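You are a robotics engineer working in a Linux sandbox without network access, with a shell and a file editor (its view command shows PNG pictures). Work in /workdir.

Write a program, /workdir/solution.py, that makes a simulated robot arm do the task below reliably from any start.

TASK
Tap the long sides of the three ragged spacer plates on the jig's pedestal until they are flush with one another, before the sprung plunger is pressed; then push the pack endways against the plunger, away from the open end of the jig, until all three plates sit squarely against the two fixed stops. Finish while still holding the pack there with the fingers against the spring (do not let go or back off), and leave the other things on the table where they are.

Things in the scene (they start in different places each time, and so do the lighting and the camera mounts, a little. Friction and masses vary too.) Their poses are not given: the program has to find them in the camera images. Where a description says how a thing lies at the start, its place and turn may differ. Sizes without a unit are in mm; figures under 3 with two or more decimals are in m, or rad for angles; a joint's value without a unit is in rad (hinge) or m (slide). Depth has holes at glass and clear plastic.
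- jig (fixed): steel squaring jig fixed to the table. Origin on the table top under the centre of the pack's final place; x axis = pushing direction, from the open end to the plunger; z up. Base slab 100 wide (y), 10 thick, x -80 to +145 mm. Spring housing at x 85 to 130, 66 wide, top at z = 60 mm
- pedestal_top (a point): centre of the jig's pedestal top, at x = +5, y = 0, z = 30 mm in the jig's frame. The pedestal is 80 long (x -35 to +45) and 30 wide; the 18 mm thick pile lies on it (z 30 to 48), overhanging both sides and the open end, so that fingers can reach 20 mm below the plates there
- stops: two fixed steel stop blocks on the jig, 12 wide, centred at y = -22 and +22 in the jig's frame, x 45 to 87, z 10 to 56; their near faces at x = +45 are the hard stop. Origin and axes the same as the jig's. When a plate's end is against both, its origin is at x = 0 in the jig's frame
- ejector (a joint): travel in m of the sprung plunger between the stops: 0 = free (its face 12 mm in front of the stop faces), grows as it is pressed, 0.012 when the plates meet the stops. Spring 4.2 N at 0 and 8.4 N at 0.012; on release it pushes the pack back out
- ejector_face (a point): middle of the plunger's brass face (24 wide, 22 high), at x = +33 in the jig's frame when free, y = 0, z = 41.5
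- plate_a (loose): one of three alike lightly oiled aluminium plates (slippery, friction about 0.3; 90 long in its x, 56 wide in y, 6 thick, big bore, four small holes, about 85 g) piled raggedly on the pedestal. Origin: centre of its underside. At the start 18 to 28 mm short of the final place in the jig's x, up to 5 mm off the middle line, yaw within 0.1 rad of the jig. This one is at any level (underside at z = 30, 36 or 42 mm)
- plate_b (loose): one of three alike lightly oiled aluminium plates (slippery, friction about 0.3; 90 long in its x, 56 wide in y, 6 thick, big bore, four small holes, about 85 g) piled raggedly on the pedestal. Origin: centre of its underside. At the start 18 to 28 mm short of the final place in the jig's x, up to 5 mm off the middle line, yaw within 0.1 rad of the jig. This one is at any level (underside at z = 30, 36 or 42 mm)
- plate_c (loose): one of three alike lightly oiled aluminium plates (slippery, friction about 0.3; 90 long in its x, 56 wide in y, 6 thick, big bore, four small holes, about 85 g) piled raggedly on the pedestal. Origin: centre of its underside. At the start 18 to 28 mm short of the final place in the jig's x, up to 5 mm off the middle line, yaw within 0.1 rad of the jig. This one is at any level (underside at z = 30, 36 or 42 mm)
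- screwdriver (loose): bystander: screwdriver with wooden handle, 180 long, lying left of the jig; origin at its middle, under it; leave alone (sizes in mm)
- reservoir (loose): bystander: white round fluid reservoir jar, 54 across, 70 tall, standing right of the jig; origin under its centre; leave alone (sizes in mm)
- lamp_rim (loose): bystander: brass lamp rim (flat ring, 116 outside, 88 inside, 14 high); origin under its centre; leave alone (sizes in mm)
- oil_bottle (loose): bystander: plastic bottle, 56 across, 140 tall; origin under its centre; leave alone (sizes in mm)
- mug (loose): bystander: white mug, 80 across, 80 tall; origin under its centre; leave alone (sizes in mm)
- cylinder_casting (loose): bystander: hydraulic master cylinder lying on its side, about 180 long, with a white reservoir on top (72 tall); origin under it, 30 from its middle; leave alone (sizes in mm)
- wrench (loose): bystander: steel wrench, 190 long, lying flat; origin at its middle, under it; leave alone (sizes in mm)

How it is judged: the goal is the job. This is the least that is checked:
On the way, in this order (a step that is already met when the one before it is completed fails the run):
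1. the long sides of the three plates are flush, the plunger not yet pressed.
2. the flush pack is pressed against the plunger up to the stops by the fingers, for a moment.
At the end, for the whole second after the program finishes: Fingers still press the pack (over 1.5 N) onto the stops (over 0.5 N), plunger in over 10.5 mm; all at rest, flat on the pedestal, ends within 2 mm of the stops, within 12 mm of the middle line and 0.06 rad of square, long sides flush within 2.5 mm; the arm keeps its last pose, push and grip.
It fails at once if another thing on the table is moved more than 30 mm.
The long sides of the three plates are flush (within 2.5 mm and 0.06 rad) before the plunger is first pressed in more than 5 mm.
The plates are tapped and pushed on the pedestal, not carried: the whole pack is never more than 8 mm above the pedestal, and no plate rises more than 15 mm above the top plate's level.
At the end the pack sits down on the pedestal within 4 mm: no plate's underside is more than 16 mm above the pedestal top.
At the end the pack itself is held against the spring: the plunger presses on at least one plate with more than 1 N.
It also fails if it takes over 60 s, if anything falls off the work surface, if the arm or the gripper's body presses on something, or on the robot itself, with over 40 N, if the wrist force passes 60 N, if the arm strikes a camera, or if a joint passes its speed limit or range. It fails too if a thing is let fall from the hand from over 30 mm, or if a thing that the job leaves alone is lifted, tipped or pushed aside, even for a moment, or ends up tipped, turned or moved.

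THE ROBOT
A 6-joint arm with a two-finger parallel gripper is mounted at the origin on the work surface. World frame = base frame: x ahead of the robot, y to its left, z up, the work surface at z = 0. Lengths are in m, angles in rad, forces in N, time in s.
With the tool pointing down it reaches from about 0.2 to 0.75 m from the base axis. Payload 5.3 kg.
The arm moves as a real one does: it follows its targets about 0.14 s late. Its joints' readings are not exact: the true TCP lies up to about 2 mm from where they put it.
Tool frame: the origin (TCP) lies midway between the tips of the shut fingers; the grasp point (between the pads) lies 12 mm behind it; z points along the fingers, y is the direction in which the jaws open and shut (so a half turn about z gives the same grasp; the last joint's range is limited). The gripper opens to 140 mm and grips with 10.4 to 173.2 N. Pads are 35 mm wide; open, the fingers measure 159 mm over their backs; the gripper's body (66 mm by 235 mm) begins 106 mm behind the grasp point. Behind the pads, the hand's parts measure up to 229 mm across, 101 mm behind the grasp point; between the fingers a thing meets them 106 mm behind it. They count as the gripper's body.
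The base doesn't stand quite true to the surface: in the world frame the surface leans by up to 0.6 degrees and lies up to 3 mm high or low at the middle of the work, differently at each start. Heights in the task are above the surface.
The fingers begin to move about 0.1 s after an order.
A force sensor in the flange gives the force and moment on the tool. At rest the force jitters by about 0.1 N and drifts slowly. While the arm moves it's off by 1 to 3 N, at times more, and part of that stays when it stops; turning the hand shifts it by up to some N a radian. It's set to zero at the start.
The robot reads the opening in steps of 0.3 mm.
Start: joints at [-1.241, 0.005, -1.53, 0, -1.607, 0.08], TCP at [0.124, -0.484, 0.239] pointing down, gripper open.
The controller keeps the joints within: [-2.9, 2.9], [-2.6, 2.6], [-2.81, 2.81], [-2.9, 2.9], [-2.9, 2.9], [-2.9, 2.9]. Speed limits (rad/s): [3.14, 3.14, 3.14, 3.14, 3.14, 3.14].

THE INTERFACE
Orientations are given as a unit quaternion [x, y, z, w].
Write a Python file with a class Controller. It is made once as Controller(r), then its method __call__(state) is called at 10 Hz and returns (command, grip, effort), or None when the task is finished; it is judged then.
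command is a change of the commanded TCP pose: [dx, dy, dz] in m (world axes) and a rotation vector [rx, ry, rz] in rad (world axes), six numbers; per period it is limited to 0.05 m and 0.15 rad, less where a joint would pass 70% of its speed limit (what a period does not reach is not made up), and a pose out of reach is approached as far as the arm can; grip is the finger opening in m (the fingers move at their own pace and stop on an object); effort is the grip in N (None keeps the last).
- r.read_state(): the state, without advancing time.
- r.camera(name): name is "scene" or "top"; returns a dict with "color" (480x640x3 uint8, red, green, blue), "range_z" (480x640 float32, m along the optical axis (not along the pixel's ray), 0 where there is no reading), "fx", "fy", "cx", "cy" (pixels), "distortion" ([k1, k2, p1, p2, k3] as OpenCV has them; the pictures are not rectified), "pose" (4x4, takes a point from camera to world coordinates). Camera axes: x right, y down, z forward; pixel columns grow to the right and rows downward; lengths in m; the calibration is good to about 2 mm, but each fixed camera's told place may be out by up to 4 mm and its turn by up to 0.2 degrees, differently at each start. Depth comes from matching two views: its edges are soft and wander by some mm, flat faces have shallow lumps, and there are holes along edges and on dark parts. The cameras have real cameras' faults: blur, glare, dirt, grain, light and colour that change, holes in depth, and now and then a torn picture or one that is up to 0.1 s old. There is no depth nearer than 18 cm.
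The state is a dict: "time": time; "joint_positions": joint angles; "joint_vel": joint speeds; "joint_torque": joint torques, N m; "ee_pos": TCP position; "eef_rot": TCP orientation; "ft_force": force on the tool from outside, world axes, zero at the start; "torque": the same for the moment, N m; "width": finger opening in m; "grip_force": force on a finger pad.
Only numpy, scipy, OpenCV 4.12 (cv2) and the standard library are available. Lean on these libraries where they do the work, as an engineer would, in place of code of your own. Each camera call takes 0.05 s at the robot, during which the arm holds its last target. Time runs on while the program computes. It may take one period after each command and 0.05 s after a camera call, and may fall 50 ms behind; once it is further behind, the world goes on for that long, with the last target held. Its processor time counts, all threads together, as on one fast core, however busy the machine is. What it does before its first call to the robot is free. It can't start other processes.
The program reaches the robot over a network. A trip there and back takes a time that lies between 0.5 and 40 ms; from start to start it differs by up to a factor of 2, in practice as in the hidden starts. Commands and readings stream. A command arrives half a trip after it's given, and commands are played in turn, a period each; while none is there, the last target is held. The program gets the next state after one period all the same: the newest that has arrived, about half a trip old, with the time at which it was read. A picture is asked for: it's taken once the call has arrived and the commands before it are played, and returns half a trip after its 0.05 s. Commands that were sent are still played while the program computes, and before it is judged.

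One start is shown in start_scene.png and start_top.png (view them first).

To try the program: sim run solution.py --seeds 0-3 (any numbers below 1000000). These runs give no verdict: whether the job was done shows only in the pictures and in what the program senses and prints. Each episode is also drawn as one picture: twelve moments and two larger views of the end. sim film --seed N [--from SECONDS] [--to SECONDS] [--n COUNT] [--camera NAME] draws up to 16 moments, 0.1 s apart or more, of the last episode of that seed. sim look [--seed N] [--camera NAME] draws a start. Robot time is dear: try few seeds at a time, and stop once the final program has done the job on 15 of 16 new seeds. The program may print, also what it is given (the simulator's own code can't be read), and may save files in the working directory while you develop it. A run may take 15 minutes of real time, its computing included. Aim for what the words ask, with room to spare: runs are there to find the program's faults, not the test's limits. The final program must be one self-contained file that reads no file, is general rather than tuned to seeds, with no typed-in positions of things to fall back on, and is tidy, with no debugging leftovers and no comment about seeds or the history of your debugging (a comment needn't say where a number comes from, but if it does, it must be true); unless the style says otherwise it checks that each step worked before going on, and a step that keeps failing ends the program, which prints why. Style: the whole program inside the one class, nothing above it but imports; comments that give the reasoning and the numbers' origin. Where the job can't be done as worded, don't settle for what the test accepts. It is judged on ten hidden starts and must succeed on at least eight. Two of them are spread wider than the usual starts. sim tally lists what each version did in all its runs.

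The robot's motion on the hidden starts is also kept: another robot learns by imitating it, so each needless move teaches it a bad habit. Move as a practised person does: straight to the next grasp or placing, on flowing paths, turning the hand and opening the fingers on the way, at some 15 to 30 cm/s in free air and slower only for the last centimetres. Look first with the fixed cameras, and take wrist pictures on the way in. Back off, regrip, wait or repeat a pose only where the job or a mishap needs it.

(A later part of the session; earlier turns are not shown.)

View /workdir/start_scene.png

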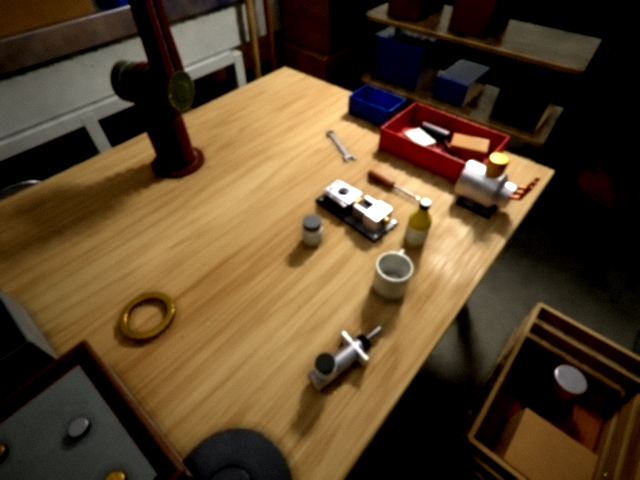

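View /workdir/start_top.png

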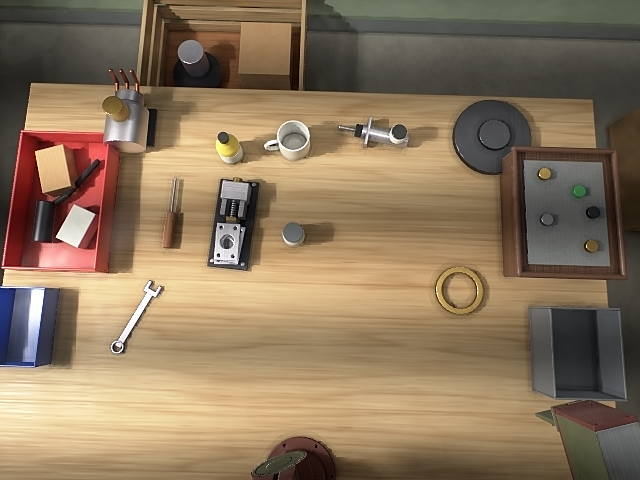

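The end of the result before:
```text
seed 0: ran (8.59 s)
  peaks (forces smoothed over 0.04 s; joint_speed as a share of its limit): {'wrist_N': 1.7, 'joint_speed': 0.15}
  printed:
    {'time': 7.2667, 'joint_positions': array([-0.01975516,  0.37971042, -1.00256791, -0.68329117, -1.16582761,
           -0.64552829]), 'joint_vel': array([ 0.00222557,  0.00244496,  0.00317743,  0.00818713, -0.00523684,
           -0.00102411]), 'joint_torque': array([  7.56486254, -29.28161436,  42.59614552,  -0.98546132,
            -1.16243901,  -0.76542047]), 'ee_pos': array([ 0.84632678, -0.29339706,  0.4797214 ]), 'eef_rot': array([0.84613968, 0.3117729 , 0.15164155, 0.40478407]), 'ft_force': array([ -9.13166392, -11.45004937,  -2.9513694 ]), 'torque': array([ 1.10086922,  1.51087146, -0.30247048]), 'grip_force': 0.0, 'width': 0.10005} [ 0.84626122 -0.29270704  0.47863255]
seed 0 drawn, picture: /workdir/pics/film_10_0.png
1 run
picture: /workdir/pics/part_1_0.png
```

View /workdir/pics/part_1_0.png

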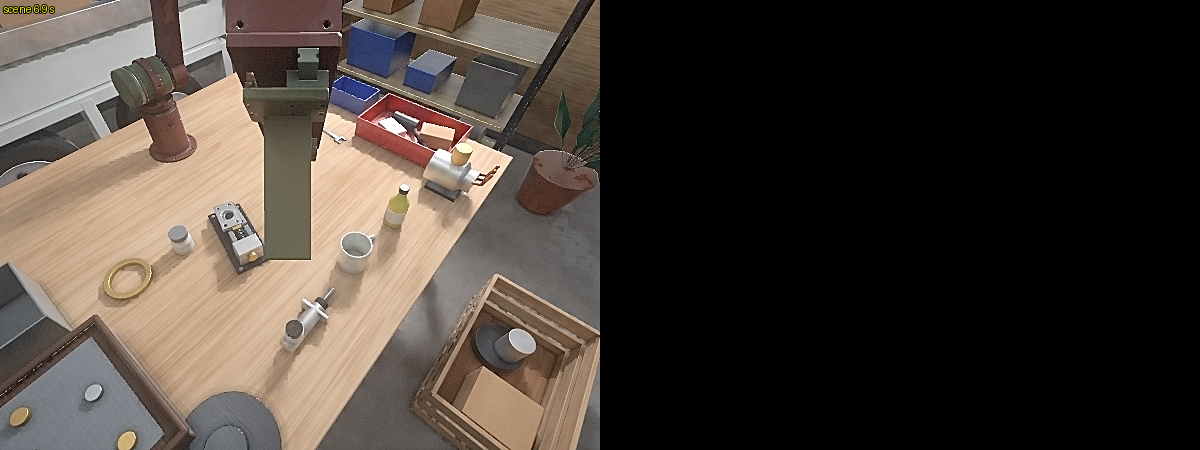

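```bash
cd /workdir; cat > ed.py <<'E'
s=open('solution.py').read()
def between(a,b,new):
    global s
    i=s.index(a);j=s.index(b,i);s=s[:i]+new+s[j:]
def rep(a,b):
    global s
    assert s.count(a)==1,a
    s=s.replace(a,b)
between("    TAP_EFFORT = 12.0","    def __init__",'''    # Near the gripper's least: a plate slides at under 1 N. More only if one jams.
    TAP_EFFORTS = (12.0, 25.0, 40.0)
    # Where the TCP is when the pads' edges hold the pack on the stops.
    SEATED_X = -(PLATE_LENGTH + PAD_WIDTH) / 2
    # The spring starts at 4.2 N, so under 3 N the plunger has not been reached.
    FREE_FORCE = 3.0
    # Only the stops can give more than the spring's 8.4 N, 1 N of friction and
    # 3 N of sensor error.
    SEATED_FORCE = 14.0

''')
rep("self.effort = self.TAP_EFFORT\n","self.effort = self.TAP_EFFORTS[0]\n")
rep("    PILE_X = -0.023          # the plates start 18 to 28 mm short of x = 0\n","    PILE_X = -0.023          # the plates start 18 to 28 mm short of x = 0\n    HINDMOST_X = -0.028\n")
between("    def straddle_pile","    # ------------------------------------------------------------- motion",'''    def straddle_pile(self):
        """One sweep to the pile and down, a finger either side of it."""
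        x, y, yaw = self.jig
        # Of the two like grasps, the one nearer the arm's bearing keeps the last
        # joint in the middle of its range.
        bearing = np.arctan2(y, x)
        yaw = bearing + (yaw - bearing + np.pi / 2) % np.pi - np.pi / 2
        yield from self.move([[self.PILE_X, 0, self.TRAVEL_Z], [self.PILE_X, 0, self.TIP_Z]],
                             Rotation.from_euler("xz", [np.pi, yaw]), self.OPEN_ASTRIDE)
        # Within 8 mm the tips are below the lowest plate, so closing may begin.
        if not (yield from self.wait_until(lambda: self.distance_to_go() < 0.008)):
            raise self.Failure("the fingers did not get down beside the pile")

    def square_sides(self):
        """Taps both long sides at once; the opening then gauges how flush they are."""
        for self.effort in self.TAP_EFFORTS:
            # At 30 mm/s a finger, a struck plate coasts less than a millimetre.
            while self.opening > self.PLATE_WIDTH - 0.006:
                self.opening -= 0.006
                yield self.command()
            yield from self.wait_until(
                lambda: self.state["grip_force"] > self.effort / 2 and self.sides_flush())
            width, flush = self.state["width"], self.sides_flush()
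            yield from self.release()
            if flush:
                return
        raise self.Failure(f"the jaws closed to {width * 1000:.1f} mm, not to one plate's width")

    def sides_flush(self):
        """The jaws are one plate's width apart, well inside the 2.5 mm allowed."""
        return abs(self.state["width"] - self.PLATE_WIDTH) < 0.0015

    def release(self):
        self.opening = self.OPEN_CLEAR
        if not (yield from self.wait_until(lambda: self.state["width"] > self.OPEN_CLEAR - 0.008)):
            raise self.Failure("the jaws did not open off the pack")

    def get_behind_pack(self):
        """Slides the fingers off the open end and narrows them behind it."""
        x = self.SEATED_X + self.HINDMOST_X - 0.002
        for _ in range(3):
            x -= self.SLACK
            yield from self.move([[x, 0, self.TIP_Z]])
            # The jaws start late and have 7 mm to go: the arm has arrived by then.
            self.opening = self.OPEN_FORK
            if (yield from self.wait_until(lambda: self.state["width"] < self.OPEN_FORK + 0.012)):
                return
            # The jaws have caught the tail of a plate: go further back.
            yield from self.release()
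        raise self.Failure("the fingers could not close behind the pack")

    def push_home(self):
        """Pushes until the stops are felt, and leaves the arm leaning on them."""
        ahead = np.array([np.cos(self.jig[2]), np.sin(self.jig[2]), 0])
        # Turning the hand has shifted the sensor's zero; nothing is touched now.
        zero = np.array(self.state["ft_force"])
        free_x = self.to_jig(self.state["ee_pos"])[0]
        firm_periods = 0
        # Half a second of firm force outlasts the arm's lag and any jolt.
        while firm_periods < 5:
            force = (zero - self.state["ft_force"]) @ ahead
            x = self.to_jig(self.state["ee_pos"])[0]
            target_x = self.to_jig(self.position)[0]
            if force < self.FREE_FORCE:
                free_x = x
            if force > self.SEATED_FORCE:
                firm_periods += 1
                yield self.command()
                continue
            if target_x > self.SEATED_X + 2 * self.SLACK:
                raise self.Failure("the stops were not felt where they should be")
            firm_periods = 0
            # The stops lie at least the plunger's travel beyond the last free
            # place. Up to there go at 40 mm/s, then at 5 mm/s: the arm yields
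            # about 1 mm to 6 N, so its lag adds only some 5 N after the halt.
            step = np.clip(free_x + self.PLUNGER_TRAVEL - target_x, 0.0005, 0.004)
            yield self.command(self.position + step * ahead)
        # The stops come after the spring's travel; anything sooner is a jam. Half
        # the travel will do, as sensor error can hide the spring's weak start.
        if x - free_x < self.PLUNGER_TRAVEL / 2 or abs(x - self.SEATED_X) > 1.5 * self.SLACK:
            raise self.Failure("the push met something hard that is not the stops")
        print(f"The pack is held on the stops with {force:.0f} N.")

''')
between("    def hold(self","    def to_world",'''    def wait_until(self, condition):
        """Stays put until the condition holds, a second at most; returns whether it does."""
        for _ in range(10):
            if condition():
                return True
            yield self.command()
        return condition()

    def distance_to_go(self):
        return np.linalg.norm(self.position - self.state["ee_pos"])

    def move(self, places, rotation=None, opening=None):
        """Flows past the places to the last, turning the hand and setting the jaws on the way."""
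        corners = np.vstack([self.position, self.to_world(places)])
        path = [corners[:1]]
        u = np.linspace(0, 1, 20)[:, None]
        for before, corner, after in zip(corners, corners[1:], corners[2:]):
            # Rounding over 55 mm makes the descent plumb 22 mm above the pile.
            a, b = (0.055 * (p - corner) / np.linalg.norm(p - corner) for p in (before, after))
            path.append(corner + (1 - u) ** 2 * a + u ** 2 * b)
        path = np.vstack(path + [corners[-1:]])
        along = np.r_[0, np.cumsum(np.linalg.norm(np.diff(path, axis=0), axis=1))]

        # Hand and jaws ease into place by 85% of the way, before the pile is near.
        s = np.linspace(0, along[-1], 400)
        shares = np.sin(np.minimum(s / (0.85 * s[-1]), 1) * np.pi / 2)
        first_rotation, first_opening = self.rotation, self.opening
        turn = np.zeros(3) if rotation is None else (rotation * first_rotation.inv()).as_rotvec()
        widening = 0.0 if opening is None else opening - first_opening

        # Up to 0.3 m/s, starting briskly (0.7 m/s2) and braking gently (0.25 m/s2);
        # the turn stays at 1.3 rad/s, under the 1.5 rad/s that a command may ask.
        middles = (s[1:] + s[:-1]) / 2
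        speeds = np.minimum(0.3, np.sqrt(2 * np.minimum(0.7 * middles, 0.25 * (s[-1] - middles))))
        times = np.r_[0, np.cumsum(np.maximum(np.diff(s) / speeds,
                                              np.diff(shares) * np.linalg.norm(turn) / 1.3))]
        for t in np.linspace(0, times[-1], int(times[-1] / self.PERIOD) + 2)[1:]:
            distance, share = np.interp(t, times, s), np.interp(t, times, shares)
            self.opening = first_opening + share * widening
            yield self.command(np.array([np.interp(distance, along, axis) for axis in path.T]),
                               Rotation.from_rotvec(share * turn) * first_rotation)

''')
between("            points = self.cloud(shots)","        raise self.Failure(f\"the jig was",'''            clouds = self.cloud(shots), self.cloud([self.robot.camera("scene")])
            planes = [self.table_plane(points) for points in clouds]
            from_top, from_side = map(self.height_map, clouds, planes)
            # The slanting view is the poorer one; it only fills the top view's holes.
            heights = np.nan_to_num(np.where(np.isnan(from_top), from_side, from_top))
            rough, misfit = self.match_shape(heights)
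            # Each camera's height is out by some mm, independently: average them.
            self.table_z = np.mean(planes, axis=0) @ [rough[0], rough[1], 1]
            pose, support = self.fit_outline(shots, rough)
            # The jig fits to about 7 mm, with some 90% of its outline in view.
            if misfit < 0.014 and support > 0.55:
                self.jig = self.facing_housing(heights, pose)
                return
''')
rep('the blur fills small holes in depth."""','the blur fills small holes, big ones are NaN."""')
rep("(total / (count + 1e-9))","(total / np.where(count > 0.1, count, np.nan))")
between("            x, y, z = np.moveaxis","        x0, x1, y0, y1, top = self.SLAB",'''            pixels, _ = cv2.projectPoints((world.reshape(-1, 3) - eye) @ axes, np.zeros(3), np.zeros(3),
                                          lens, np.asarray(shot["distortion"], float))
            return map_coordinates(grey, pixels[:, 0, ::-1].T, order=1).reshape(world.shape[:-1])

''')
rep("        grey = cv2.GaussianBlur(grey, (0, 0), 0.7)\n","        # The root makes the step from dark slab to wood outweigh a shadow's edge.\n        grey = cv2.GaussianBlur(np.sqrt(grey), (0, 0), 0.7)\n")
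rep('''shot["pose"][:3, :3]\n''','''shot["pose"][:3, :3]\n        lens = np.array([[shot["fx"], 0, shot["cx"]], [0, shot["fy"], shot["cy"]], [0, 0, 1]])\n''')
rep("        for reach in (0.014, 0.006, 0.004):","        # Seek each edge across the outline, first as far as the rough pose can be out.\n        for reach in (0.016, 0.010, 0.004):")
s+='''
    def facing_housing(self, heights, pose):
        """The outline fits either way round; the housing's end is the one 12 mm higher."""
        x, y, _ = self.to_world([self.SLAB[0] + self.SLAB[1], 0, 0], pose)
        reverse = np.array([x, y, pose[2] + np.pi])
        # The housing's top, less its soft edges.
        patch = np.mgrid[0.092:0.123:7j, -0.022:0.022:9j, 0:1].reshape(3, -1).T

        def housing_height(candidate):
            cells = (self.to_world(patch, candidate)[:, :2] - [self.MAP_X[0], self.MAP_Y[0]]) / self.CELL
            return np.median(map_coordinates(heights, cells.T - 0.5, order=1))

        return max(pose, reverse, key=housing_height)
'''
rep("        for self.effort in self.TAP_EFFORTS:\n","        for effort in self.TAP_EFFORTS:\n            self.effort = effort\n")
open('solution.py','w').write(s)
E
python3 ed.py && python3 off.py && cat solution.py tail.txt > dbg.py && cat >> dbg.py <<'E'
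_B2=Controller
class Controller(_B2):
    # dev only: after the job, back off and gauge the pack's sides, then the pedestal's, by touch
    def run(s):
        yield from super().run()
        print('GAUGE')
        a=s.to_world([1,0,0])-s.to_world([0,0,0])
        for _ in range(13): yield s.command(s.position-.002*a)
        s.opening=.066
        for _ in range(3): yield s.command()
        yield from s.move([[-.012,0,.02]])
        for _ in range(3): yield s.command()
        while s.opening>.0545:
            s.opening-=.0006; yield s.command()
E
sim run dbg.py --seeds 1-2 > log.txt; awk '/^seed|peaks|GAUGE|pack|Stop|Error/ || $1+0>3.0' log.txt | cut -c1-120
```

```text
data/s0.pkl 0.6 [ 0.4485 -0.107  -0.3383] 0.002 [ 0.008 -0.005 -0.003] misfit 0.0067 flip 0.0091 support 0.92
data/s1.pkl 0.57 [0.464  0.2138 0.3132] 0.0038 [ 0.002  0.004 -0.015] misfit 0.0058 flip 0.0082 support 0.90
data/s2.pkl 0.61 [ 0.6072 -0.0878 -0.2848] 0.0001 [ 0.005  0.001 -0.057] misfit 0.0065 flip 0.0078 support 0.91
data/s3.pkl 0.6 [0.4579 0.0072 0.0551] -0.0062 [ 0.002 -0.002  0.003] misfit 0.0064 flip 0.0087 support 0.85
data/s4.pkl 0.57 [ 0.5815  0.0784 -0.2941] 0.0054 [ 0.005  0.005 -0.048] misfit 0.0068 flip 0.0087 support 0.85
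data/s5.pkl 0.56 [ 0.5328  0.201  -0.1534] 0.0003 [ 0.003  0.002 -0.028] misfit 0.0064 flip 0.0090 support 0.85
data/s6.pkl 0.58 [ 0.6142  0.0652 -0.0852] 0.0025 [ 0.001  0.001 -0.016] misfit 0.0066 flip 0.0086 support 0.84
data/s7.pkl 0.4 [ 0.5217  0.0746 -0.1885] 0.0034 [ 0.004 -0.001  0.007] misfit 0.0065 flip 0.0091 support 0.93
seed 1: ran (15.28 s, 0.15 s of it while the program computed)
  peaks (forces smoothed over 0.04 s; joint_speed as a share of its limit): {'wrist_N': 26.73, 'joint_speed': 0.29}
    3.06 [-50.6 -29.9 129.8] [-102.3  -82.6  141.2] F [ 2.9  7.5 -0.5] w 100.0 100.4 g 0.0 [  0.   2. -19.] Mz 0.158
    3.16 [-36.5 -14.6 119.2] [-83.1 -62.  137.3] F [ 4.5  6.6 -0.1] w 100.0 100.0 g 0.0 [-0.  2. -6.] Mz 0.125
    3.26 [-27.6  -5.  102.9] [-65.  -42.5 132.9] F [4.9 8.7 0.4] w 100.0 100.0 g 0.0 [-0.  2. -0.] Mz 0.157
    3.36 [-23.8  -0.9  85. ] [-49.2 -25.6 125.1] F [3.6 9.6 1.2] w 100.0 100.0 g 0.0 [0. 1. 2.] Mz 0.160
    3.46 [-23.   -0.   68.7] [-37.6 -13.  112. ] F [4.6 8.9 1.8] w 100.0 100.0 g 0.0 [0. 1. 3.] Mz 0.139
    3.56 [-23.   -0.   54.7] [-28.4  -5.1  98. ] F [4.5 9.1 0.7] w 100.0 100.0 g 0.0 [ 1. -4.  3.] Mz 0.159
    3.66 [-23.  -0.  43.] [-23.7  -1.5  83. ] F [ 4.   8.9 -0.9] w 100.0 100.0 g 0.0 [ 2. -7.  3.] Mz 0.161
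    3.76 [-23.   -0.   33.8] [-22.7  -0.6  68. ] F [ 4.2  8.9 -1.5] w 100.0 100.0 g 0.0 [ 2. -7.  3.] Mz 0.168
    3.86 [-23.   -0.   26.9] [-22.4  -0.3  54.3] F [ 3.4  8.  -0.3] w 100.0 100.0 g 0.0 [ 1. -6.  2.] Mz 0.134
    3.96 [-23.   -0.   22.3] [-22.6  -0.2  42.3] F [ 2.9  8.3 -1.4] w 100.0 100.0 g 0.0 [ 1. -4.  1.] Mz 0.151
    4.06 [-23.  -0.  20.] [-22.9  -0.2  33. ] F [ 4.2  8.3 -0.9] w 100.0 100.0 g 0.0 [ 1. -3.  0.] Mz 0.127
    4.16 [-23.  -0.  20.] [-23.   -0.2  26.4] F [ 3.9  8.1 -0.2] w 94.0 100.0 g 0.0 [ 0. -1.  0.] Mz 0.136
    4.26 [-23.  -0.  20.] [-23.1  -0.2  22.4] F [ 3.6  7.5 -0.4] w 88.0 100.0 g 0.0 [ 0. -1.  0.] Mz 0.153
    4.36 [-23.  -0.  20.] [-23.1  -0.1  20.9] F [ 3.4  8.7 -0.4] w 82.0 95.6 g 0.0 [ 0. -1.  0.] Mz 0.144
    4.46 [-23.  -0.  20.] [-23.   -0.1  20.6] F [ 3.   8.3 -0.2] w 76.0 89.7 g 0.0 [ 0. -1.  0.] Mz 0.144
    4.56 [-23.  -0.  20.] [-23.   -0.1  20.6] F [ 3.1  8.4 -0.4] w 70.0 83.5 g 0.0 [ 0. -1. -0.] Mz 0.157
    4.66 [-23.  -0.  20.] [-23.   -0.1  20.6] F [ 3.   8.3 -0.3] w 64.0 77.6 g 0.2 [ 0. -1. -0.] Mz 0.156
    4.76 [-23.  -0.  20.] [-23.   -0.1  20.5] F [ 3.3  7.5 -0. ] w 58.0 71.8 g 0.3 [ 0. -1. -0.] Mz 0.148
    4.86 [-23.  -0.  20.] [-23.1  -0.1  20.5] F [3.4 7.8 0.2] w 52.0 65.5 g 0.3 [ 0. -1. -0.] Mz 0.162
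    4.96 [-23.  -0.  20.] [-23.1  -0.1  20.5] F [ 3.   7.4 -0.5] w 46.0 59.7 g 0.8 [ 0. -1. -0.] Mz 0.139
    5.06 [-23.  -0.  20.] [-23.1  -0.1  20.5] F [3.4 7.7 0.3] w 70.0 55.9 g 12.0 [ 0. -1. -0.] Mz 0.140
    5.16 [-23.  -0.  20.] [-23.1  -0.1  20.5] F [ 3.3  7.6 -0.2] w 70.0 55.9 g 12.0 [ 0. -1. -0.] Mz 0.134
    5.26 [-26.4  -0.   20. ] [-23.1  -0.1  20.5] F [3.4 8.1 0.2] w 70.0 65.5 g 0.0 [ 0. -1. -0.] Mz 0.139
    5.36 [-35.5   0.   20. ] [-23.2  -0.1  20.4] F [3.9 7.9 1.3] w 70.0 69.3 g 0.0 [ 0. -1. -0.] Mz 0.148
    5.46 [-49.9   0.   20. ] [-26.5  -0.4  18.1] F [ 4.6  7.8 -0.3] w 70.0 70.0 g 0.0 [-1.  4. -1.] Mz 0.152
    5.56 [-63.6  -0.   20. ] [-33.6  -0.5  16.7] F [ 6.2  7.7 -0.3] w 70.0 70.0 g 0.0 [-1.  7. -0.] Mz 0.160
    5.66 [-75.2   0.   20. ] [-44.5  -0.4  17.5] F [4.7 8.2 0. ] w 70.0 70.0 g 0.0 [-1.  5. -0.] Mz 0.157
    5.76 [-84.8  -0.   20. ] [-57.5  -0.3  18.1] F [ 3.8  8.  -0.2] w 70.0 70.0 g 0.0 [-1.  4. -0.] Mz 0.150
    5.86 [-92.3   0.   20. ] [-69.6  -0.2  18.4] F [ 3.3  7.5 -0.1] w 70.0 70.0 g 0.0 [-1.  3. -0.] Mz 0.133
    5.96 [-97.8   0.   20. ] [-79.5  -0.   18.9] F [ 2.5  8.2 -0.7] w 70.0 70.0 g 0.0 [-0.  1. -0.] Mz 0.152
    6.06 [-101.2    0.    20. ] [-87.1   0.2  19.5] F [4.3 7.5 0.4] w 70.0 70.0 g 0.0 [ 1. -2. -0.] Mz 0.151
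    6.16 [-102.5    0.    20. ] [-92.8   0.4  20. ] F [ 3.4  8.3 -0.6] w 70.0 70.0 g 0.0 [ 1. -4. -0.] Mz 0.152
    6.26 [-102.5    0.    20. ] [-96.7   0.5  20.4] F [3.9 9.1 0.5] w 28.0 70.0 g 0.0 [ 2. -6. -0.] Mz 0.153
    6.36 [-102.5    0.    20. ] [-100.1    0.3   20.5] F [ 3.1  8.4 -0.4] w 28.0 70.0 g 0.0 [ 1. -4. -0.] Mz 0.161
    6.46 [-102.5    0.    20. ] [-101.5    0.1   20.5] F [ 3.5  8.3 -0.3] w 28.0 58.0 g 0.0 [ 1. -3. -0.] Mz 0.155
    6.56 [-98.5   0.   20. ] [-102.     0.1   20.5] F [ 4.5  8.  -0.2] w 28.0 33.8 g 0.0 [ 1. -2. -0.] Mz 0.164
    6.66 [-94.5   0.   20. ] [-102.2   -0.    20.5] F [ 4.4  8.1 -0.1] w 28.0 28.6 g 0.0 [ 1. -2. -0.] Mz 0.155
    6.76 [-90.5   0.   20. ] [-102.2   -0.    20.3] F [2.7 7.6 0.1] w 28.0 27.9 g 0.0 [ 0. -1. -0.] Mz 0.153
    6.86 [-87.7   0.   20. ] [-99.7   0.6  20.2] F [ 4.4  8.7 -0.4] w 28.0 27.9 g 0.0 [ 0. -0.  0.] Mz 0.148
    6.96 [-83.7   0.   20. ] [-95.2   0.7  20.7] F [4.  8.6 0.6] w 28.0 27.9 g 0.0 [-1. -0.  3.] Mz 0.145
    7.06 [-79.7   0.   20. ] [-91.3   0.4  20.7] F [ 3.8  7.3 -0.4] w 28.0 27.9 g 0.0 [-1.  1.  3.] Mz 0.132
    7.16 [-75.7   0.   20. ] [-87.6  -0.   20.6] F [1.7 8.5 0.2] w 28.0 27.9 g 0.4 [-1.  2.  2.] Mz 0.096
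    7.26 [-71.8   0.   20. ] [-83.8  -0.5  20.5] F [2.4 7.8 0. ] w 28.0 27.9 g 0.4 [-2.  3.  1.] Mz 0.145
    7.36 [-67.9   0.   20. ] [-79.9  -0.8  20.4] F [1.8 7.8 1. ] w 28.0 27.9 g 0.4 [-2.  3.  1.] Mz 0.148
    7.46 [-63.9   0.   20. ] [-75.5  -0.9  20.4] F [2.4 8.1 0.1] w 28.0 27.9 g 0.4 [-2.  3.  0.] Mz 0.147
    7.56 [-63.4   0.   20. ] [-71.8  -0.9  20.2] F [-3.8  8.1  4. ] w 28.0 27.9 g 3.5 [-2.  3.  0.] Mz 0.192
    7.66 [-62.9  -0.   20. ] [-68.3  -1.   20.1] F [-4.7  7.8  5.3] w 28.0 27.9 g 4.3 [-2.  3.  0.] Mz 0.192
    7.76 [-62.4  -0.   20. ] [-66.4  -1.   20. ] F [-4.8  7.9  6.1] w 28.0 27.9 g 4.6 [-2.  4.  0.] Mz 0.208
    7.86 [-61.9  -0.   20. ] [-65.6  -1.   19.9] F [-5.6  8.2  6.1] w 28.0 27.9 g 4.8 [-2.  4.  0.] Mz 0.204
    7.96 [-61.4  -0.   20. ] [-65.   -1.   19.9] F [-5.7  7.7  6.2] w 28.0 27.9 g 4.9 [-2.  4.  0.] Mz 0.191
    8.06 [-60.9  -0.   20. ] [-64.5  -1.   19.9] F [-6.2  8.3  6.8] w 28.0 27.9 g 5.0 [-2.  4.  1.] Mz 0.215
    8.16 [-60.4  -0.   20. ] [-64.   -1.   19.9] F [-5.7  8.3  6.7] w 28.0 27.9 g 5.1 [-2.  4.  1.] Mz 0.215
    8.26 [-59.9  -0.   20. ] [-63.6  -1.   19.9] F [-6.7  8.3  6.7] w 28.0 27.9 g 5.2 [-2.  4.  1.] Mz 0.197
    8.36 [-59.4  -0.   20. ] [-63.1  -1.   19.9] F [-6.9  7.8  6.7] w 28.0 27.9 g 5.3 [-2.  4.  1.] Mz 0.209
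    8.46 [-58.9  -0.   20. ] [-62.6  -1.   19.9] F [-7.4  8.4  6.9] w 28.0 27.9 g 5.4 [-2.  4.  1.] Mz 0.193
    8.56 [-58.4  -0.   20. ] [-62.2  -1.   19.9] F [-7.7  8.4  7.2] w 28.0 27.9 g 5.9 [-2.  4.  1.] Mz 0.212
    8.66 [-58.4  -0.   20. ] [-62.1  -1.1  19.6] F [-13.6   8.8  10. ] w 28.0 27.9 g 8.4 [-2.  5.  1.] Mz 0.220
    8.76 [-58.4  -0.   20. ] [-62.1  -1.1  19.4] F [-17.1   8.9  12.4] w 28.0 27.9 g 10.3 [-2.  6.  1.] Mz 0.262
    8.86 [-58.4  -0.   20. ] [-62.1  -1.1  19.2] F [-19.    8.7  14. ] w 28.0 27.9 g 11.2 [-2.  6.  1.] Mz 0.230
    8.96 [-58.4  -0.   20. ] [-62.1  -1.1  19.2] F [-19.5   8.9  14.6] w 28.0 27.9 g 11.4 [-2.  6.  1.] Mz 0.216
    9.06 [-58.4  -0.   20. ] [-62.1  -1.1  19.2] F [-19.6   8.8  14.6] w 28.0 27.9 g 11.4 [-2.  6.  1.] Mz 0.231
    The pack is held on the stops with 24 N.
    GAUGE
    9.16 [-60.4  -0.   20. ] [-62.1  -1.1  19.2] F [-19.4   8.7  14.7] w 28.0 27.9 g 11.4 [-2.  6.  1.] Mz 0.221
    9.26 [-62.4  -0.   20. ] [-62.1  -1.1  19.2] F [-19.4   8.8  14.8] w 28.0 27.9 g 11.4 [-2.  6.  1.] Mz 0.220
    9.36 [-64.4  -0.   20. ] [-62.1  -1.1  19.2] F [-19.5   8.7  14.6] w 28.0 27.9 g 11.4 [-2.  6.  1.] Mz 0.236
    9.46 [-66.4  -0.   20. ] [-62.1  -1.1  19.2] F [-17.9   8.5   9.6] w 28.0 27.9 g 10.8 [-2.  6.  1.] Mz 0.243
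    9.56 [-68.4  -0.   20. ] [-62.7  -1.3  19.3] F [-3.6 10.1  1. ] w 28.0 27.9 g 3.8 [-2.  5.  1.] Mz 0.328
    9.66 [-70.4  -0.   20. ] [-64.3  -1.6  19.4] F [-3.1  9.9  1.1] w 28.0 27.9 g 3.5 [-2.  5.  1.] Mz 0.313
    9.76 [-72.4  -0.   20. ] [-66.   -2.   19.4] F [-2.6 10.3  0.7] w 28.0 27.9 g 3.2 [-2.  5.  1.] Mz 0.326
    9.86 [-74.4  -0.   20. ] [-67.9  -2.4  19.4] F [-2.3  9.6 -0.7] w 28.0 27.9 g 2.9 [-2.  5. -1.] Mz 0.299
    9.96 [-76.4  -0.   20. ] [-69.7  -2.8  19.4] F [-2.   9.3 -1.6] w 28.0 27.9 g 2.7 [-2.  5. -2.] Mz 0.257
    10.06 [-78.4  -0.   20. ] [-71.6  -3.1  19.4] F [-0.4  9.3 -1.2] w 28.0 27.9 g 2.4 [-2.  4. -2.] Mz 0.262
    10.16 [-80.4  -0.   20. ] [-73.8  -2.9  19.5] F [ 0.4  7.9 -0.8] w 28.0 27.9 g 1.9 [-2.  4. -3.] Mz 0.225
    10.26 [-82.4  -0.   20. ] [-75.   -2.1  20.2] F [4.9 7.6 0.3] w 28.0 27.9 g 0.0 [-1. -0. -3.] Mz 0.148
    10.36 [-84.4  -0.   20. ] [-77.5  -1.4  20.6] F [4.4 7.6 0.1] w 28.0 27.9 g 0.0 [-1. -2. -2.] Mz 0.136
    10.46 [-84.4  -0.   20. ] [-80.   -0.9  20.8] F [4.6 8.1 0.5] w 66.0 27.9 g 0.0 [-0. -2. -1.] Mz 0.144
    10.56 [-84.4  -0.   20. ] [-82.1  -0.6  20.8] F [ 3.8  8.1 -0.5] w 66.0 27.9 g 0.0 [-0. -3.  0.] Mz 0.169
    10.66 [-84.4  -0.   20. ] [-83.2  -0.4  20.8] F [ 4.2  8.  -0.1] w 66.0 40.0 g 0.0 [-0. -3.  1.] Mz 0.156
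    10.76 [-80.7  -0.   20. ] [-83.5  -0.3  20.7] F [ 4.1  7.8 -0.4] w 66.0 61.8 g 0.0 [-0. -3.  1.] Mz 0.145
    10.86 [-70.4  -0.   20. ] [-83.6  -0.3  20.7] F [4.8 7.9 0. ] w 66.0 65.5 g 0.0 [-0. -3.  1.] Mz 0.151
    10.96 [-55.6  -0.   20. ] [-83.5  -0.3  20.5] F [ 2.5  7.5 -0.3] w 66.0 65.9 g 0.0 [-0. -2.  1.] Mz 0.144
    11.06 [-42.5  -0.   20. ] [-77.5   0.7  20.6] F [1.4 8.8 0.3] w 66.0 65.9 g 0.0 [-1. -1.  2.] Mz 0.152
    11.16 [-31.7  -0.   20. ] [-65.    1.1  21.2] F [3.7 7.7 0.1] w 66.0 65.9 g 0.0 [-1. -1.  3.] Mz 0.120
    11.26 [-23.3  -0.   20. ] [-51.8   1.2  21.2] F [4.6 8.  0.1] w 66.0 65.9 g 0.0 [-1. -1.  3.] Mz 0.146
    11.36 [-17.2  -0.   20. ] [-39.7   1.2  21.1] F [ 4.9  8.  -0.5] w 66.0 65.9 g 0.0 [-1. -1.  3.] Mz 0.139
    11.46 [-13.5  -0.   20. ] [-29.2   0.9  21. ] F [4.3 7.7 0.3] w 66.0 65.9 g 0.0 [-1. -2.  2.] Mz 0.138
    11.56 [-12.  -0.  20.] [-21.    0.4  20.8] F [ 3.9  8.2 -0.1] w 66.0 65.9 g 0.0 [-0. -3.  2.] Mz 0.149
    11.66 [-12.  -0.  20.] [-15.4   0.1  20.6] F [ 3.6  7.2 -0.2] w 66.0 65.9 g 0.0 [-0. -3.  1.] Mz 0.138
    11.76 [-12.  -0.  20.] [-12.3  -0.2  20.5] F [ 4.4  8.  -0.7] w 66.0 65.9 g 0.0 [-0. -4.  0.] Mz 0.144
    11.86 [-12.  -0.  20.] [-11.2  -0.3  20.4] F [ 3.2  7.5 -0.2] w 66.0 65.9 g 0.0 [-0. -4.  0.] Mz 0.134
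    11.96 [-12.  -0.  20.] [-10.9  -0.4  20.5] F [ 3.3  7.4 -0.2] w 65.4 65.9 g 0.0 [-0. -4.  0.] Mz 0.125
    12.06 [-12.  -0.  20.] [-10.8  -0.4  20.5] F [ 3.3  7.4 -0.1] w 64.8 65.9 g 0.0 [-0. -4.  0.] Mz 0.138
    12.16 [-12.  -0.  20.] [-11.4  -0.5  20.5] F [ 3.6  7.4 -0.5] w 64.2 65.5 g 0.0 [-1. -3.  0.] Mz 0.136
    12.26 [-12.  -0.  20.] [-11.7  -0.6  20.5] F [ 3.7  7.9 -0.2] w 63.6 64.9 g 0.0 [-1. -2.  0.] Mz 0.129
    12.36 [-12.  -0.  20.] [-11.8  -0.6  20.5] F [ 3.7  7.7 -0.1] w 63.0 64.2 g 0.0 [-1. -2.  0.] Mz 0.123
    12.46 [-12.  -0.  20.] [-11.9  -0.6  20.5] F [3.4 7.6 0.1] w 62.4 63.8 g 0.0 [-1. -1.  0.] Mz 0.130
    12.56 [-12.  -0.  20.] [-11.9  -0.6  20.5] F [3.7 7.6 0.1] w 61.8 63.1 g 0.0 [-1. -1.  0.] Mz 0.116
    12.66 [-12.  -0.  20.] [-12.   -0.6  20.5] F [3.3 7.9 0.3] w 61.2 62.4 g 0.0 [-1. -1.  0.] Mz 0.139
    12.76 [-12.  -0.  20.] [-12.   -0.6  20.5] F [3.5 8.1 0.3] w 60.6 62.1 g 0.0 [-1. -1.  0.] Mz 0.151
    12.86 [-12.  -0.  20.] [-12.   -0.6  20.5] F [3.3 8.  0.4] w 60.0 61.4 g 0.0 [-1. -1.  0.] Mz 0.142
    12.96 [-12.  -0.  20.] [-12.   -0.6  20.5] F [3.5 7.8 0.3] w 59.4 60.7 g 0.0 [-1. -1.  0.] Mz 0.140
    13.06 [-12.  -0.  20.] [-12.   -0.6  20.5] F [3.3 7.3 0.4] w 58.8 60.0 g 0.3 [-1. -1.  0.] Mz 0.142
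    13.16 [-12.  -0.  20.] [-12.2  -0.3  20.5] F [3.  7.  0.7] w 58.2 59.7 g 0.4 [-0. -1. -0.] Mz 0.128
    13.26 [-12.  -0.  20.] [-12.2  -0.2  20.5] F [3.1 7.1 0.7] w 57.6 59.0 g 0.4 [ 0. -1. -0.] Mz 0.129
    13.36 [-12.  -0.  20.] [-12.2  -0.2  20.5] F [3.2 7.  0.7] w 57.0 58.3 g 0.4 [ 0. -1. -0.] Mz 0.147
    13.46 [-12.  -0.  20.] [-12.2  -0.2  20.5] F [3.4 7.1 0.7] w 56.4 57.6 g 0.3 [ 0. -1. -0.] Mz 0.128
    13.56 [-12.  -0.  20.] [-12.2  -0.2  20.5] F [3.3 7.2 0.7] w 55.8 57.3 g 0.3 [ 0. -1. -0.] Mz 0.124
    13.66 [-12.  -0.  20.] [-12.2  -0.2  20.5] F [3.3 7.2 0.6] w 55.2 56.6 g 0.3 [ 0. -1. -0.] Mz 0.148
    13.76 [-12.  -0.  20.] [-12.2  -0.2  20.5] F [3.2 7.3 0.7] w 54.6 55.9 g 5.2 [ 0. -1. -0.] Mz 0.146
    13.86 [-12.  -0.  20.] [-12.2  -0.2  20.5] F [3.4 7.3 0.4] w 54.0 55.9 g 12.0 [ 0. -1. -0.] Mz 0.149
    13.96 [-12.  -0.  20.] [-12.2  -0.2  20.5] F [3.2 7.2 0.4] w 54.0 55.9 g 12.0 [ 0. -1. -0.] Mz 0.146
seed 2: ran (14.88 s, 0.25 s of it while the program computed)
  peaks (forces smoothed over 0.04 s; joint_speed as a share of its limit): {'wrist_N': 20.12, 'joint_speed': 0.21}
    3.05 [-23.    0.   68.5] [-34.2 -14.5 115.4] F [0.2 1.8 1.2] w 100.0 100.0 g 0.0 [ 1. -2.  3.] Mz -0.009
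    3.15 [-23.    0.   54.4] [-26.4  -5.4 100. ] F [0.9 2.7 0.5] w 100.0 100.0 g 0.0 [ 1. -5.  2.] Mz -0.007
    3.25 [-23.    0.   42.8] [-21.3  -1.   85. ] F [0.1 1.8 0.3] w 100.0 100.0 g 0.0 [ 2. -9.  2.] Mz -0.016
    3.35 [-23.    0.   33.6] [-20.6   0.1  69.2] F [1.1 1.4 0.4] w 100.0 100.0 g 0.0 [ 2. -8.  2.] Mz -0.021
    3.45 [-23.    0.   26.7] [-21.3   0.1  54.3] F [-1.1  2.5 -0.5] w 100.0 100.0 g 0.0 [ 1. -6.  1.] Mz -0.028
    3.55 [-23.    0.   22.3] [-22.   -0.   42.1] F [-0.2  2.1 -0.3] w 100.0 100.0 g 0.0 [ 1. -3.  0.] Mz -0.010
    3.65 [-23.   0.  20.] [-22.5  -0.1  32.8] F [-0.5  1.1 -0.7] w 100.0 100.0 g 0.0 [ 1. -2.  0.] Mz -0.012
    3.75 [-23.   0.  20.] [-22.7  -0.2  26.4] F [-1.5  1.6  0.4] w 94.0 100.0 g 0.0 [ 0. -1. -0.] Mz -0.015
    3.85 [-23.   0.  20.] [-22.9  -0.2  22.5] F [-0.8  2.   0.8] w 88.0 100.0 g 0.0 [ 0. -1. -0.] Mz 0.002
    3.95 [-23.   0.  20.] [-22.9  -0.2  20.9] F [-0.5  1.8  0.6] w 82.0 95.6 g 0.0 [ 0. -1. -0.] Mz -0.017
    4.05 [-23.   0.  20.] [-22.8  -0.2  20.7] F [-0.1  1.5  0.6] w 76.0 90.0 g 0.0 [ 0. -1. -0.] Mz 0.002
    4.15 [-23.   0.  20.] [-22.8  -0.2  20.6] F [-0.2  1.6  0.7] w 70.0 83.8 g 0.0 [ 0. -1. -0.] Mz -0.012
    4.25 [-23.   0.  20.] [-22.8  -0.2  20.6] F [-0.2  1.6  0.6] w 64.0 78.0 g 0.0 [ 0. -1. -0.] Mz -0.009
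    4.35 [-23.   0.  20.] [-22.8  -0.2  20.6] F [-0.   1.7  0.8] w 58.0 71.8 g 0.0 [ 0. -1. -0.] Mz -0.016
    4.45 [-23.   0.  20.] [-22.9  -0.   20.6] F [-0.1  2.   1.2] w 52.0 65.9 g 0.0 [ 0. -1. -0.] Mz -0.012
    4.55 [-23.   0.  20.] [-22.9   0.2  20.5] F [0.1 1.9 1.1] w 46.0 60.0 g 0.2 [ 0. -1.  0.] Mz -0.023
    4.65 [-23.   0.  20.] [-22.9   0.2  20.5] F [0.3 1.4 0.3] w 70.0 55.9 g 12.0 [ 0. -1.  0.] Mz -0.012
    4.75 [-23.   0.  20.] [-22.9   0.2  20.5] F [-0.2  2.2  0.4] w 70.0 55.9 g 12.0 [ 0. -1.  0.] Mz -0.005
    4.85 [-26.4  -0.   20. ] [-22.9   0.2  20.5] F [0.1 2.1 0.9] w 70.0 64.5 g 0.0 [ 0. -1.  0.] Mz -0.006
    4.95 [-35.5   0.   20. ] [-23.    0.2  20.5] F [1.4 2.3 1.8] w 70.0 69.3 g 0.0 [ 0. -1.  0.] Mz -0.003
    5.05 [-49.9   0.   20. ] [-25.8  -0.1  18. ] F [0.7 1.6 0.7] w 70.0 70.0 g 0.0 [-1.  3. -0.] Mz -0.025
    5.15 [-63.6  -0.   20. ] [-32.9  -0.4  15.4] F [ 0.7  0.8 -0.8] w 70.0 70.0 g 0.0 [-1.  7. -0.] Mz 0.006
    5.25 [-75.2  -0.   20. ] [-43.7  -0.3  16. ] F [ 0.6  2.  -0.2] w 70.0 70.0 g 0.0 [-1.  7. -0.] Mz 0.014
    5.35 [-84.8   0.   20. ] [-56.7  -0.3  16.5] F [-1.4  1.7  0. ] w 70.0 70.0 g 0.0 [-1.  6. -0.] Mz -0.035
    5.45 [-92.3  -0.   20. ] [-69.3  -0.3  16.8] F [-0.8  1.3 -0.7] w 70.0 70.0 g 0.0 [-1.  6.  0.] Mz 0.000
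    5.55 [-97.8  -0.   20. ] [-80.1  -0.3  17.1] F [-1.3  1.3 -0. ] w 70.0 70.0 g 0.0 [-1.  6.  0.] Mz -0.005
    5.65 [-101.2    0.    20. ] [-88.4  -0.2  18.1] F [-0.9  2.  -0.3] w 70.0 70.0 g 0.0 [-1.  4.  0.] Mz 0.008
    5.75 [-102.5    0.    20. ] [-94.6  -0.1  19.1] F [-0.6  1.1 -0. ] w 70.0 70.0 g 0.0 [-0.  2. -0.] Mz -0.003
    5.85 [-102.5    0.    20. ] [-98.9  -0.1  19.8] F [-0.9  1.1  0.3] w 28.0 70.0 g 0.0 [ 0.  0. -0.] Mz -0.014
    5.95 [-102.5    0.    20. ] [-101.3   -0.1   20.2] F [-1.1  1.9 -0.1] w 28.0 70.0 g 0.0 [ 0. -0. -0.] Mz -0.024
    6.05 [-102.5    0.    20. ] [-102.1   -0.1   20.4] F [-1.1  2.   0.1] w 28.0 59.7 g 0.0 [ 0. -1. -0.] Mz -0.014
    6.15 [-98.5   0.   20. ] [-102.3   -0.1   20.5] F [-0.5  2.3 -0. ] w 28.0 35.2 g 0.0 [ 0. -1. -0.] Mz 0.007
    6.25 [-94.5   0.   20. ] [-102.3   -0.1   20.5] F [-0.2  2.  -0.1] w 28.0 29.0 g 0.0 [ 0. -1. -0.] Mz -0.009
    6.35 [-90.5   0.   20. ] [-102.2   -0.5   20.6] F [-2.9  1.1 -0.3] w 28.0 27.9 g 0.0 [-1. -1.  0.] Mz 0.017
    6.45 [-86.5  -0.   20. ] [-98.5   0.4  21.3] F [-1.3  1.5  0.4] w 28.0 27.9 g 0.0 [-0. -4.  0.] Mz -0.025
    6.55 [-82.5  -0.   20. ] [-93.2   1.6  21.7] F [-1.4  1.3  0.1] w 28.0 27.9 g 0.5 [ 0. -6.  2.] Mz -0.036
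    6.65 [-78.5  -0.   20. ] [-88.    1.7  21.4] F [-1.5  1.8 -0.2] w 28.0 27.9 g 0.3 [ 1. -7.  3.] Mz -0.026
    6.75 [-74.5  -0.   20. ] [-83.1   1.4  21. ] F [0.1 2.6 0. ] w 28.0 27.9 g 0.4 [ 1. -7.  2.] Mz 0.003
    6.85 [-71.1  -0.   20. ] [-80.3   0.6  20.7] F [-5.5  2.9  2.9] w 28.0 27.9 g 2.7 [-0. -4.  2.] Mz 0.107
    6.95 [-70.6   0.   20. ] [-77.6   0.   20.2] F [-7.5  3.1  3.2] w 28.0 27.9 g 3.3 [-1. -0.  1.] Mz 0.136
    7.05 [-70.1   0.   20. ] [-74.2  -0.2  20. ] F [-8.4  2.9  3.8] w 28.0 27.9 g 3.9 [-1.  0.  1.] Mz 0.155
    7.15 [-69.6   0.   20. ] [-72.4  -0.2  19.9] F [-9.1  3.3  4.5] w 28.0 27.9 g 4.2 [-1.  1.  1.] Mz 0.164
    7.25 [-69.1   0.   20. ] [-71.6  -0.3  19.8] F [-10.7   2.8   4.6] w 28.0 27.9 g 4.4 [-1.  1.  1.] Mz 0.157
    7.35 [-68.6   0.   20. ] [-71.1  -0.3  19.9] F [-10.9   3.3   4.5] w 28.0 27.9 g 4.5 [-1.  1.  1.] Mz 0.164
    7.45 [-68.1   0.   20. ] [-70.7  -0.3  19.9] F [-10.6   3.3   4.5] w 28.0 27.9 g 4.6 [-1.  2.  1.] Mz 0.153
    7.55 [-67.6   0.   20. ] [-70.2  -0.3  19.9] F [-10.9   3.    4.8] w 28.0 27.9 g 4.7 [-1.  2.  1.] Mz 0.148
    7.65 [-67.1   0.   20. ] [-69.7  -0.3  19.9] F [-11.2   2.8   4.8] w 28.0 27.9 g 4.8 [-1.  2.  1.] Mz 0.175
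    7.75 [-66.6   0.   20. ] [-69.3  -0.3  19.9] F [-11.    3.    4.4] w 28.0 27.9 g 4.9 [-1.  2.  1.] Mz 0.184
    7.85 [-66.1   0.   20. ] [-68.8  -0.3  19.9] F [-11.4   3.1   4.7] w 28.0 27.9 g 5.0 [-1.  2.  1.] Mz 0.168
    7.95 [-65.6   0.   20. ] [-68.8  -0.3  19.8] F [-13.2   3.1   5.6] w 28.0 27.9 g 6.0 [-2.  3.  2.] Mz 0.183
    8.05 [-65.1   0.   20. ] [-68.8  -0.4  19.6] F [-14.5   3.4   6.6] w 28.0 27.9 g 6.8 [-2.  4.  2.] Mz 0.214
    8.15 [-65.1   0.   20. ] [-68.8  -0.4  19.5] F [-16.2   3.6   8. ] w 28.0 27.9 g 7.7 [-2.  5.  2.] Mz 0.211
    8.25 [-65.1   0.   20. ] [-68.8  -0.5  19.5] F [-18.2   3.7   8.8] w 28.0 27.9 g 8.5 [-2.  6.  2.] Mz 0.215
    8.35 [-65.1   0.   20. ] [-68.8  -0.5  19.4] F [-18.6   3.6   9.4] w 28.0 27.9 g 8.8 [-2.  6.  2.] Mz 0.223
    8.45 [-65.1   0.   20. ] [-68.8  -0.5  19.4] F [-18.7   3.5   9.2] w 28.0 27.9 g 8.9 [-2.  6.  2.] Mz 0.215
    8.55 [-65.1   0.   20. ] [-68.8  -0.5  19.4] F [-18.7   3.5   9.2] w 28.0 27.9 g 8.9 [-2.  6.  2.] Mz 0.222
    The pack is held on the stops with 18 N.
    GAUGE
    8.65 [-67.1   0.   20. ] [-68.8  -0.5  19.4] F [-18.6   3.5   9.2] w 28.0 27.9 g 8.9 [-2.  6.  2.] Mz 0.230
    8.75 [-69.1   0.   20. ] [-68.8  -0.5  19.4] F [-18.8   3.4   9.2] w 28.0 27.9 g 8.9 [-2.  6.  2.] Mz 0.220
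    8.85 [-71.1   0.   20. ] [-68.8  -0.5  19.4] F [-18.7   3.6   9.1] w 28.0 27.9 g 8.9 [-2.  6.  2.] Mz 0.222
    8.95 [-73.1   0.   20. ] [-68.8  -0.5  19.4] F [-16.6   3.7   8.5] w 28.0 27.9 g 7.9 [-2.  6.  2.] Mz 0.209
    9.05 [-75.1   0.   20. ] [-70.1  -0.9  18.8] F [-7.4  3.1  3.2] w 28.0 27.9 g 3.4 [-3.  8.  2.] Mz 0.145
    9.15 [-77.1   0.   20. ] [-72.2  -1.4  18.6] F [-6.2  2.3  2.3] w 28.0 27.9 g 3.1 [-3.  9.  2.] Mz 0.160
    9.25 [-79.1   0.   20. ] [-74.4  -1.9  18.5] F [-5.5  3.   1.7] w 28.0 27.9 g 2.8 [-3. 10.  2.] Mz 0.143
    9.35 [-81.1   0.   20. ] [-76.6  -2.4  18.5] F [-4.8  3.3  2.6] w 28.0 27.9 g 2.4 [-3. 11.  1.] Mz 0.091
    9.45 [-83.1   0.   20. ] [-78.4  -2.8  18.5] F [-4.7  2.4  1.6] w 28.0 27.9 g 2.2 [-3. 10. -1.] Mz 0.098
    9.55 [-85.1   0.   20. ] [-80.1  -3.   18.6] F [-4.7  1.8 -1. ] w 28.0 27.9 g 2.1 [-3.  7. -2.] Mz 0.083
    9.65 [-87.1   0.   20. ] [-81.   -2.4  19.4] F [0.7 1.4 0.7] w 28.0 27.9 g 0.0 [-2.  2. -2.] Mz -0.028
    9.75 [-89.1   0.   20. ] [-82.6  -1.7  20.4] F [-0.1  1.5  0.3] w 28.0 27.9 g 0.0 [-1. -1. -2.] Mz -0.006
    9.85 [-91.1   0.   20. ] [-85.   -1.2  20.7] F [-0.5  1.7 -0.4] w 28.0 27.9 g 0.0 [-1. -1. -1.] Mz -0.026
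    9.95 [-91.1   0.   20. ] [-87.2  -0.8  20.8] F [-0.5  1.5 -0.8] w 66.0 27.9 g 0.0 [-1. -1. -0.] Mz -0.021
    10.05 [-91.1   0.   20. ] [-89.4  -0.6  20.8] F [-0.5  1.7  0.3] w 66.0 27.9 g 0.0 [-1. -1.  0.] Mz 0.001
    10.15 [-91.1   0.   20. ] [-90.5  -0.5  20.7] F [-0.2  1.3 -0.8] w 66.0 38.3 g 0.0 [-1. -1.  0.] Mz -0.023
    10.25 [-87.7   0.   20. ] [-90.7  -0.5  20.7] F [ 0.   1.1 -0.8] w 66.0 60.7 g 0.0 [-1. -1.  0.] Mz -0.001
    10.35 [-78.6   0.   20. ] [-90.8  -0.5  20.6] F [-0.   1.4 -0.8] w 66.0 65.2 g 0.0 [-1. -1.  0.] Mz -0.002
    10.45 [-64.3   0.   20. ] [-90.7  -0.4  20.7] F [-3.6  0.6 -0.9] w 66.0 65.9 g 0.0 [-1. -1.  0.] Mz -0.003
    10.55 [-50.7   0.   20. ] [-84.5   1.1  21.4] F [-2.4  2.5 -0.3] w 66.0 65.9 g 0.0 [ 0. -5.  1.] Mz -0.016
    10.65 [-39.1   0.   20. ] [-70.8   2.4  22.1] F [-0.3  2.7 -0.3] w 66.0 65.9 g 0.0 [  1. -10.   3.] Mz -0.020
    10.75 [-29.6   0.   20. ] [-57.1   2.7  22.1] F [-0.2  1.  -0.3] w 66.0 65.9 g 0.2 [  2. -11.   3.] Mz -0.032
    10.85 [-22.1   0.   20. ] [-44.6   2.7  22. ] F [-0.9  0.2  0.1] w 66.0 65.9 g 0.3 [  1. -11.   3.] Mz -0.039
    10.95 [-16.7   0.   20. ] [-33.9   2.7  22. ] F [ 0.3  1.2 -0.1] w 66.0 65.9 g 0.1 [  1. -11.   3.] Mz -0.011
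    11.05 [-13.3  -0.   20. ] [-25.7   2.1  21.8] F [-0.4  2.4  0.5] w 66.0 65.9 g 0.0 [ 1. -8.  3.] Mz -0.018
    11.15 [-12.   0.  20.] [-19.5   1.2  21.4] F [-0.7  2.4 -0.5] w 66.0 65.9 g 0.0 [ 0. -6.  2.] Mz -0.020
    11.25 [-12.   0.  20.] [-15.2   0.4  20.9] F [-1.1  1.4  0.1] w 66.0 65.9 g 0.0 [-0. -4.  1.] Mz -0.015
    11.35 [-12.   0.  20.] [-12.8  -0.1  20.6] F [-0.4  1.1 -0. ] w 66.0 65.9 g 0.0 [-1. -3.  1.] Mz -0.025
    11.45 [-12.   0.  20.] [-12.   -0.4  20.5] F [-1.   1.   0.2] w 66.0 65.9 g 0.0 [-1. -2.  0.] Mz -0.031
    11.55 [-12.   0.  20.] [-11.8  -0.6  20.5] F [-0.9  1.2  0.2] w 65.4 65.9 g 0.0 [-1. -1.  0.] Mz -0.012
    11.65 [-12.   0.  20.] [-11.8  -0.6  20.5] F [-1.   1.   0.2] w 64.8 65.9 g 0.0 [-1. -1.  0.] Mz -0.012
    11.75 [-12.   0.  20.] [-11.8  -0.6  20.5] F [-0.8  1.1  0. ] w 64.2 65.5 g 0.0 [-1. -1.  0.] Mz -0.028
    11.85 [-12.   0.  20.] [-11.8  -0.6  20.5] F [-0.8  1.2  0.2] w 63.6 64.9 g 0.0 [-1. -1.  0.] Mz 0.004
    11.95 [-12.   0.  20.] [-11.8  -0.6  20.5] F [-0.8  1.1  0.2] w 63.0 64.5 g 0.0 [-1. -1.  0.] Mz -0.002
    12.05 [-12.   0.  20.] [-11.8  -0.6  20.5] F [-0.7  1.1  0.1] w 62.4 63.8 g 0.0 [-1. -1.  0.] Mz -0.003
    12.15 [-12.   0.  20.] [-11.8  -0.6  20.5] F [-0.8  1.3  0.3] w 61.8 63.1 g 0.0 [-1. -1.  0.] Mz -0.014
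    12.25 [-12.   0.  20.] [-11.8  -0.6  20.5] F [-0.7  1.2  0.1] w 61.2 62.4 g 0.0 [-1. -1.  0.] Mz -0.017
    12.35 [-12.   0.  20.] [-11.8  -0.6  20.5] F [-0.5  1.1  0. ] w 60.6 62.1 g 0.0 [-1. -1.  0.] Mz -0.009
    12.45 [-12.   0.  20.] [-11.8  -0.6  20.5] F [-0.7  1.1 -0.1] w 60.0 61.4 g 0.0 [-1. -1.  0.] Mz -0.020
    12.55 [-12.   0.  20.] [-11.8  -0.6  20.5] F [-0.7  1.  -0. ] w 59.4 60.7 g 0.0 [-1. -1.  0.] Mz -0.017
    12.65 [-12.   0.  20.] [-11.8  -0.5  20.5] F [-0.6  0.7  0.3] w 58.8 60.0 g 0.0 [-1. -1.  0.] Mz -0.021
    12.75 [-12.   0.  20.] [-11.9  -0.2  20.5] F [-0.5  0.7  0.5] w 58.2 59.7 g 0.2 [ 0. -1. -0.] Mz -0.016
    12.85 [-12.   0.  20.] [-11.9  -0.2  20.5] F [-0.7  0.5  0.6] w 57.6 59.0 g 0.2 [ 0. -1. -0.] Mz -0.020
    12.95 [-12.   0.  20.] [-11.9  -0.2  20.5] F [-0.4  0.3  0.5] w 57.0 58.3 g 0.2 [ 0. -1. -0.] Mz -0.003
    13.05 [-12.   0.  20.] [-11.9  -0.2  20.5] F [-0.5  0.6  0.4] w 56.4 57.6 g 0.2 [ 0. -1. -0.] Mz -0.023
    13.15 [-12.   0.  20.] [-11.9  -0.2  20.5] F [-0.5  0.5  0.5] w 55.8 57.3 g 0.2 [ 0. -1. -0.] Mz -0.019
    13.25 [-12.   0.  20.] [-11.9  -0.2  20.5] F [-0.9  0.4  0.8] w 55.2 56.6 g 0.2 [ 0. -1. -0.] Mz -0.014
    13.35 [-12.   0.  20.] [-11.9  -0.2  20.5] F [-0.7  0.2  0.3] w 54.6 55.9 g 3.3 [ 0. -1. -0.] Mz -0.001
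    13.45 [-12.   0.  20.] [-11.9  -0.2  20.5] F [-0.8  0.3  0.5] w 54.0 55.9 g 12.0 [ 0. -1. -0.] Mz -0.014
    13.55 [-12.   0.  20.] [-11.9  -0.2  20.5] F [-0.6  0.3  0.3] w 54.0 55.9 g 12.0 [ 0. -1. -0.] Mz -0.019
seed 1 drawn, picture: /workdir/pics/film_12_1.png
seed 2 drawn, picture: /workdir/pics/film_12_2.png
```

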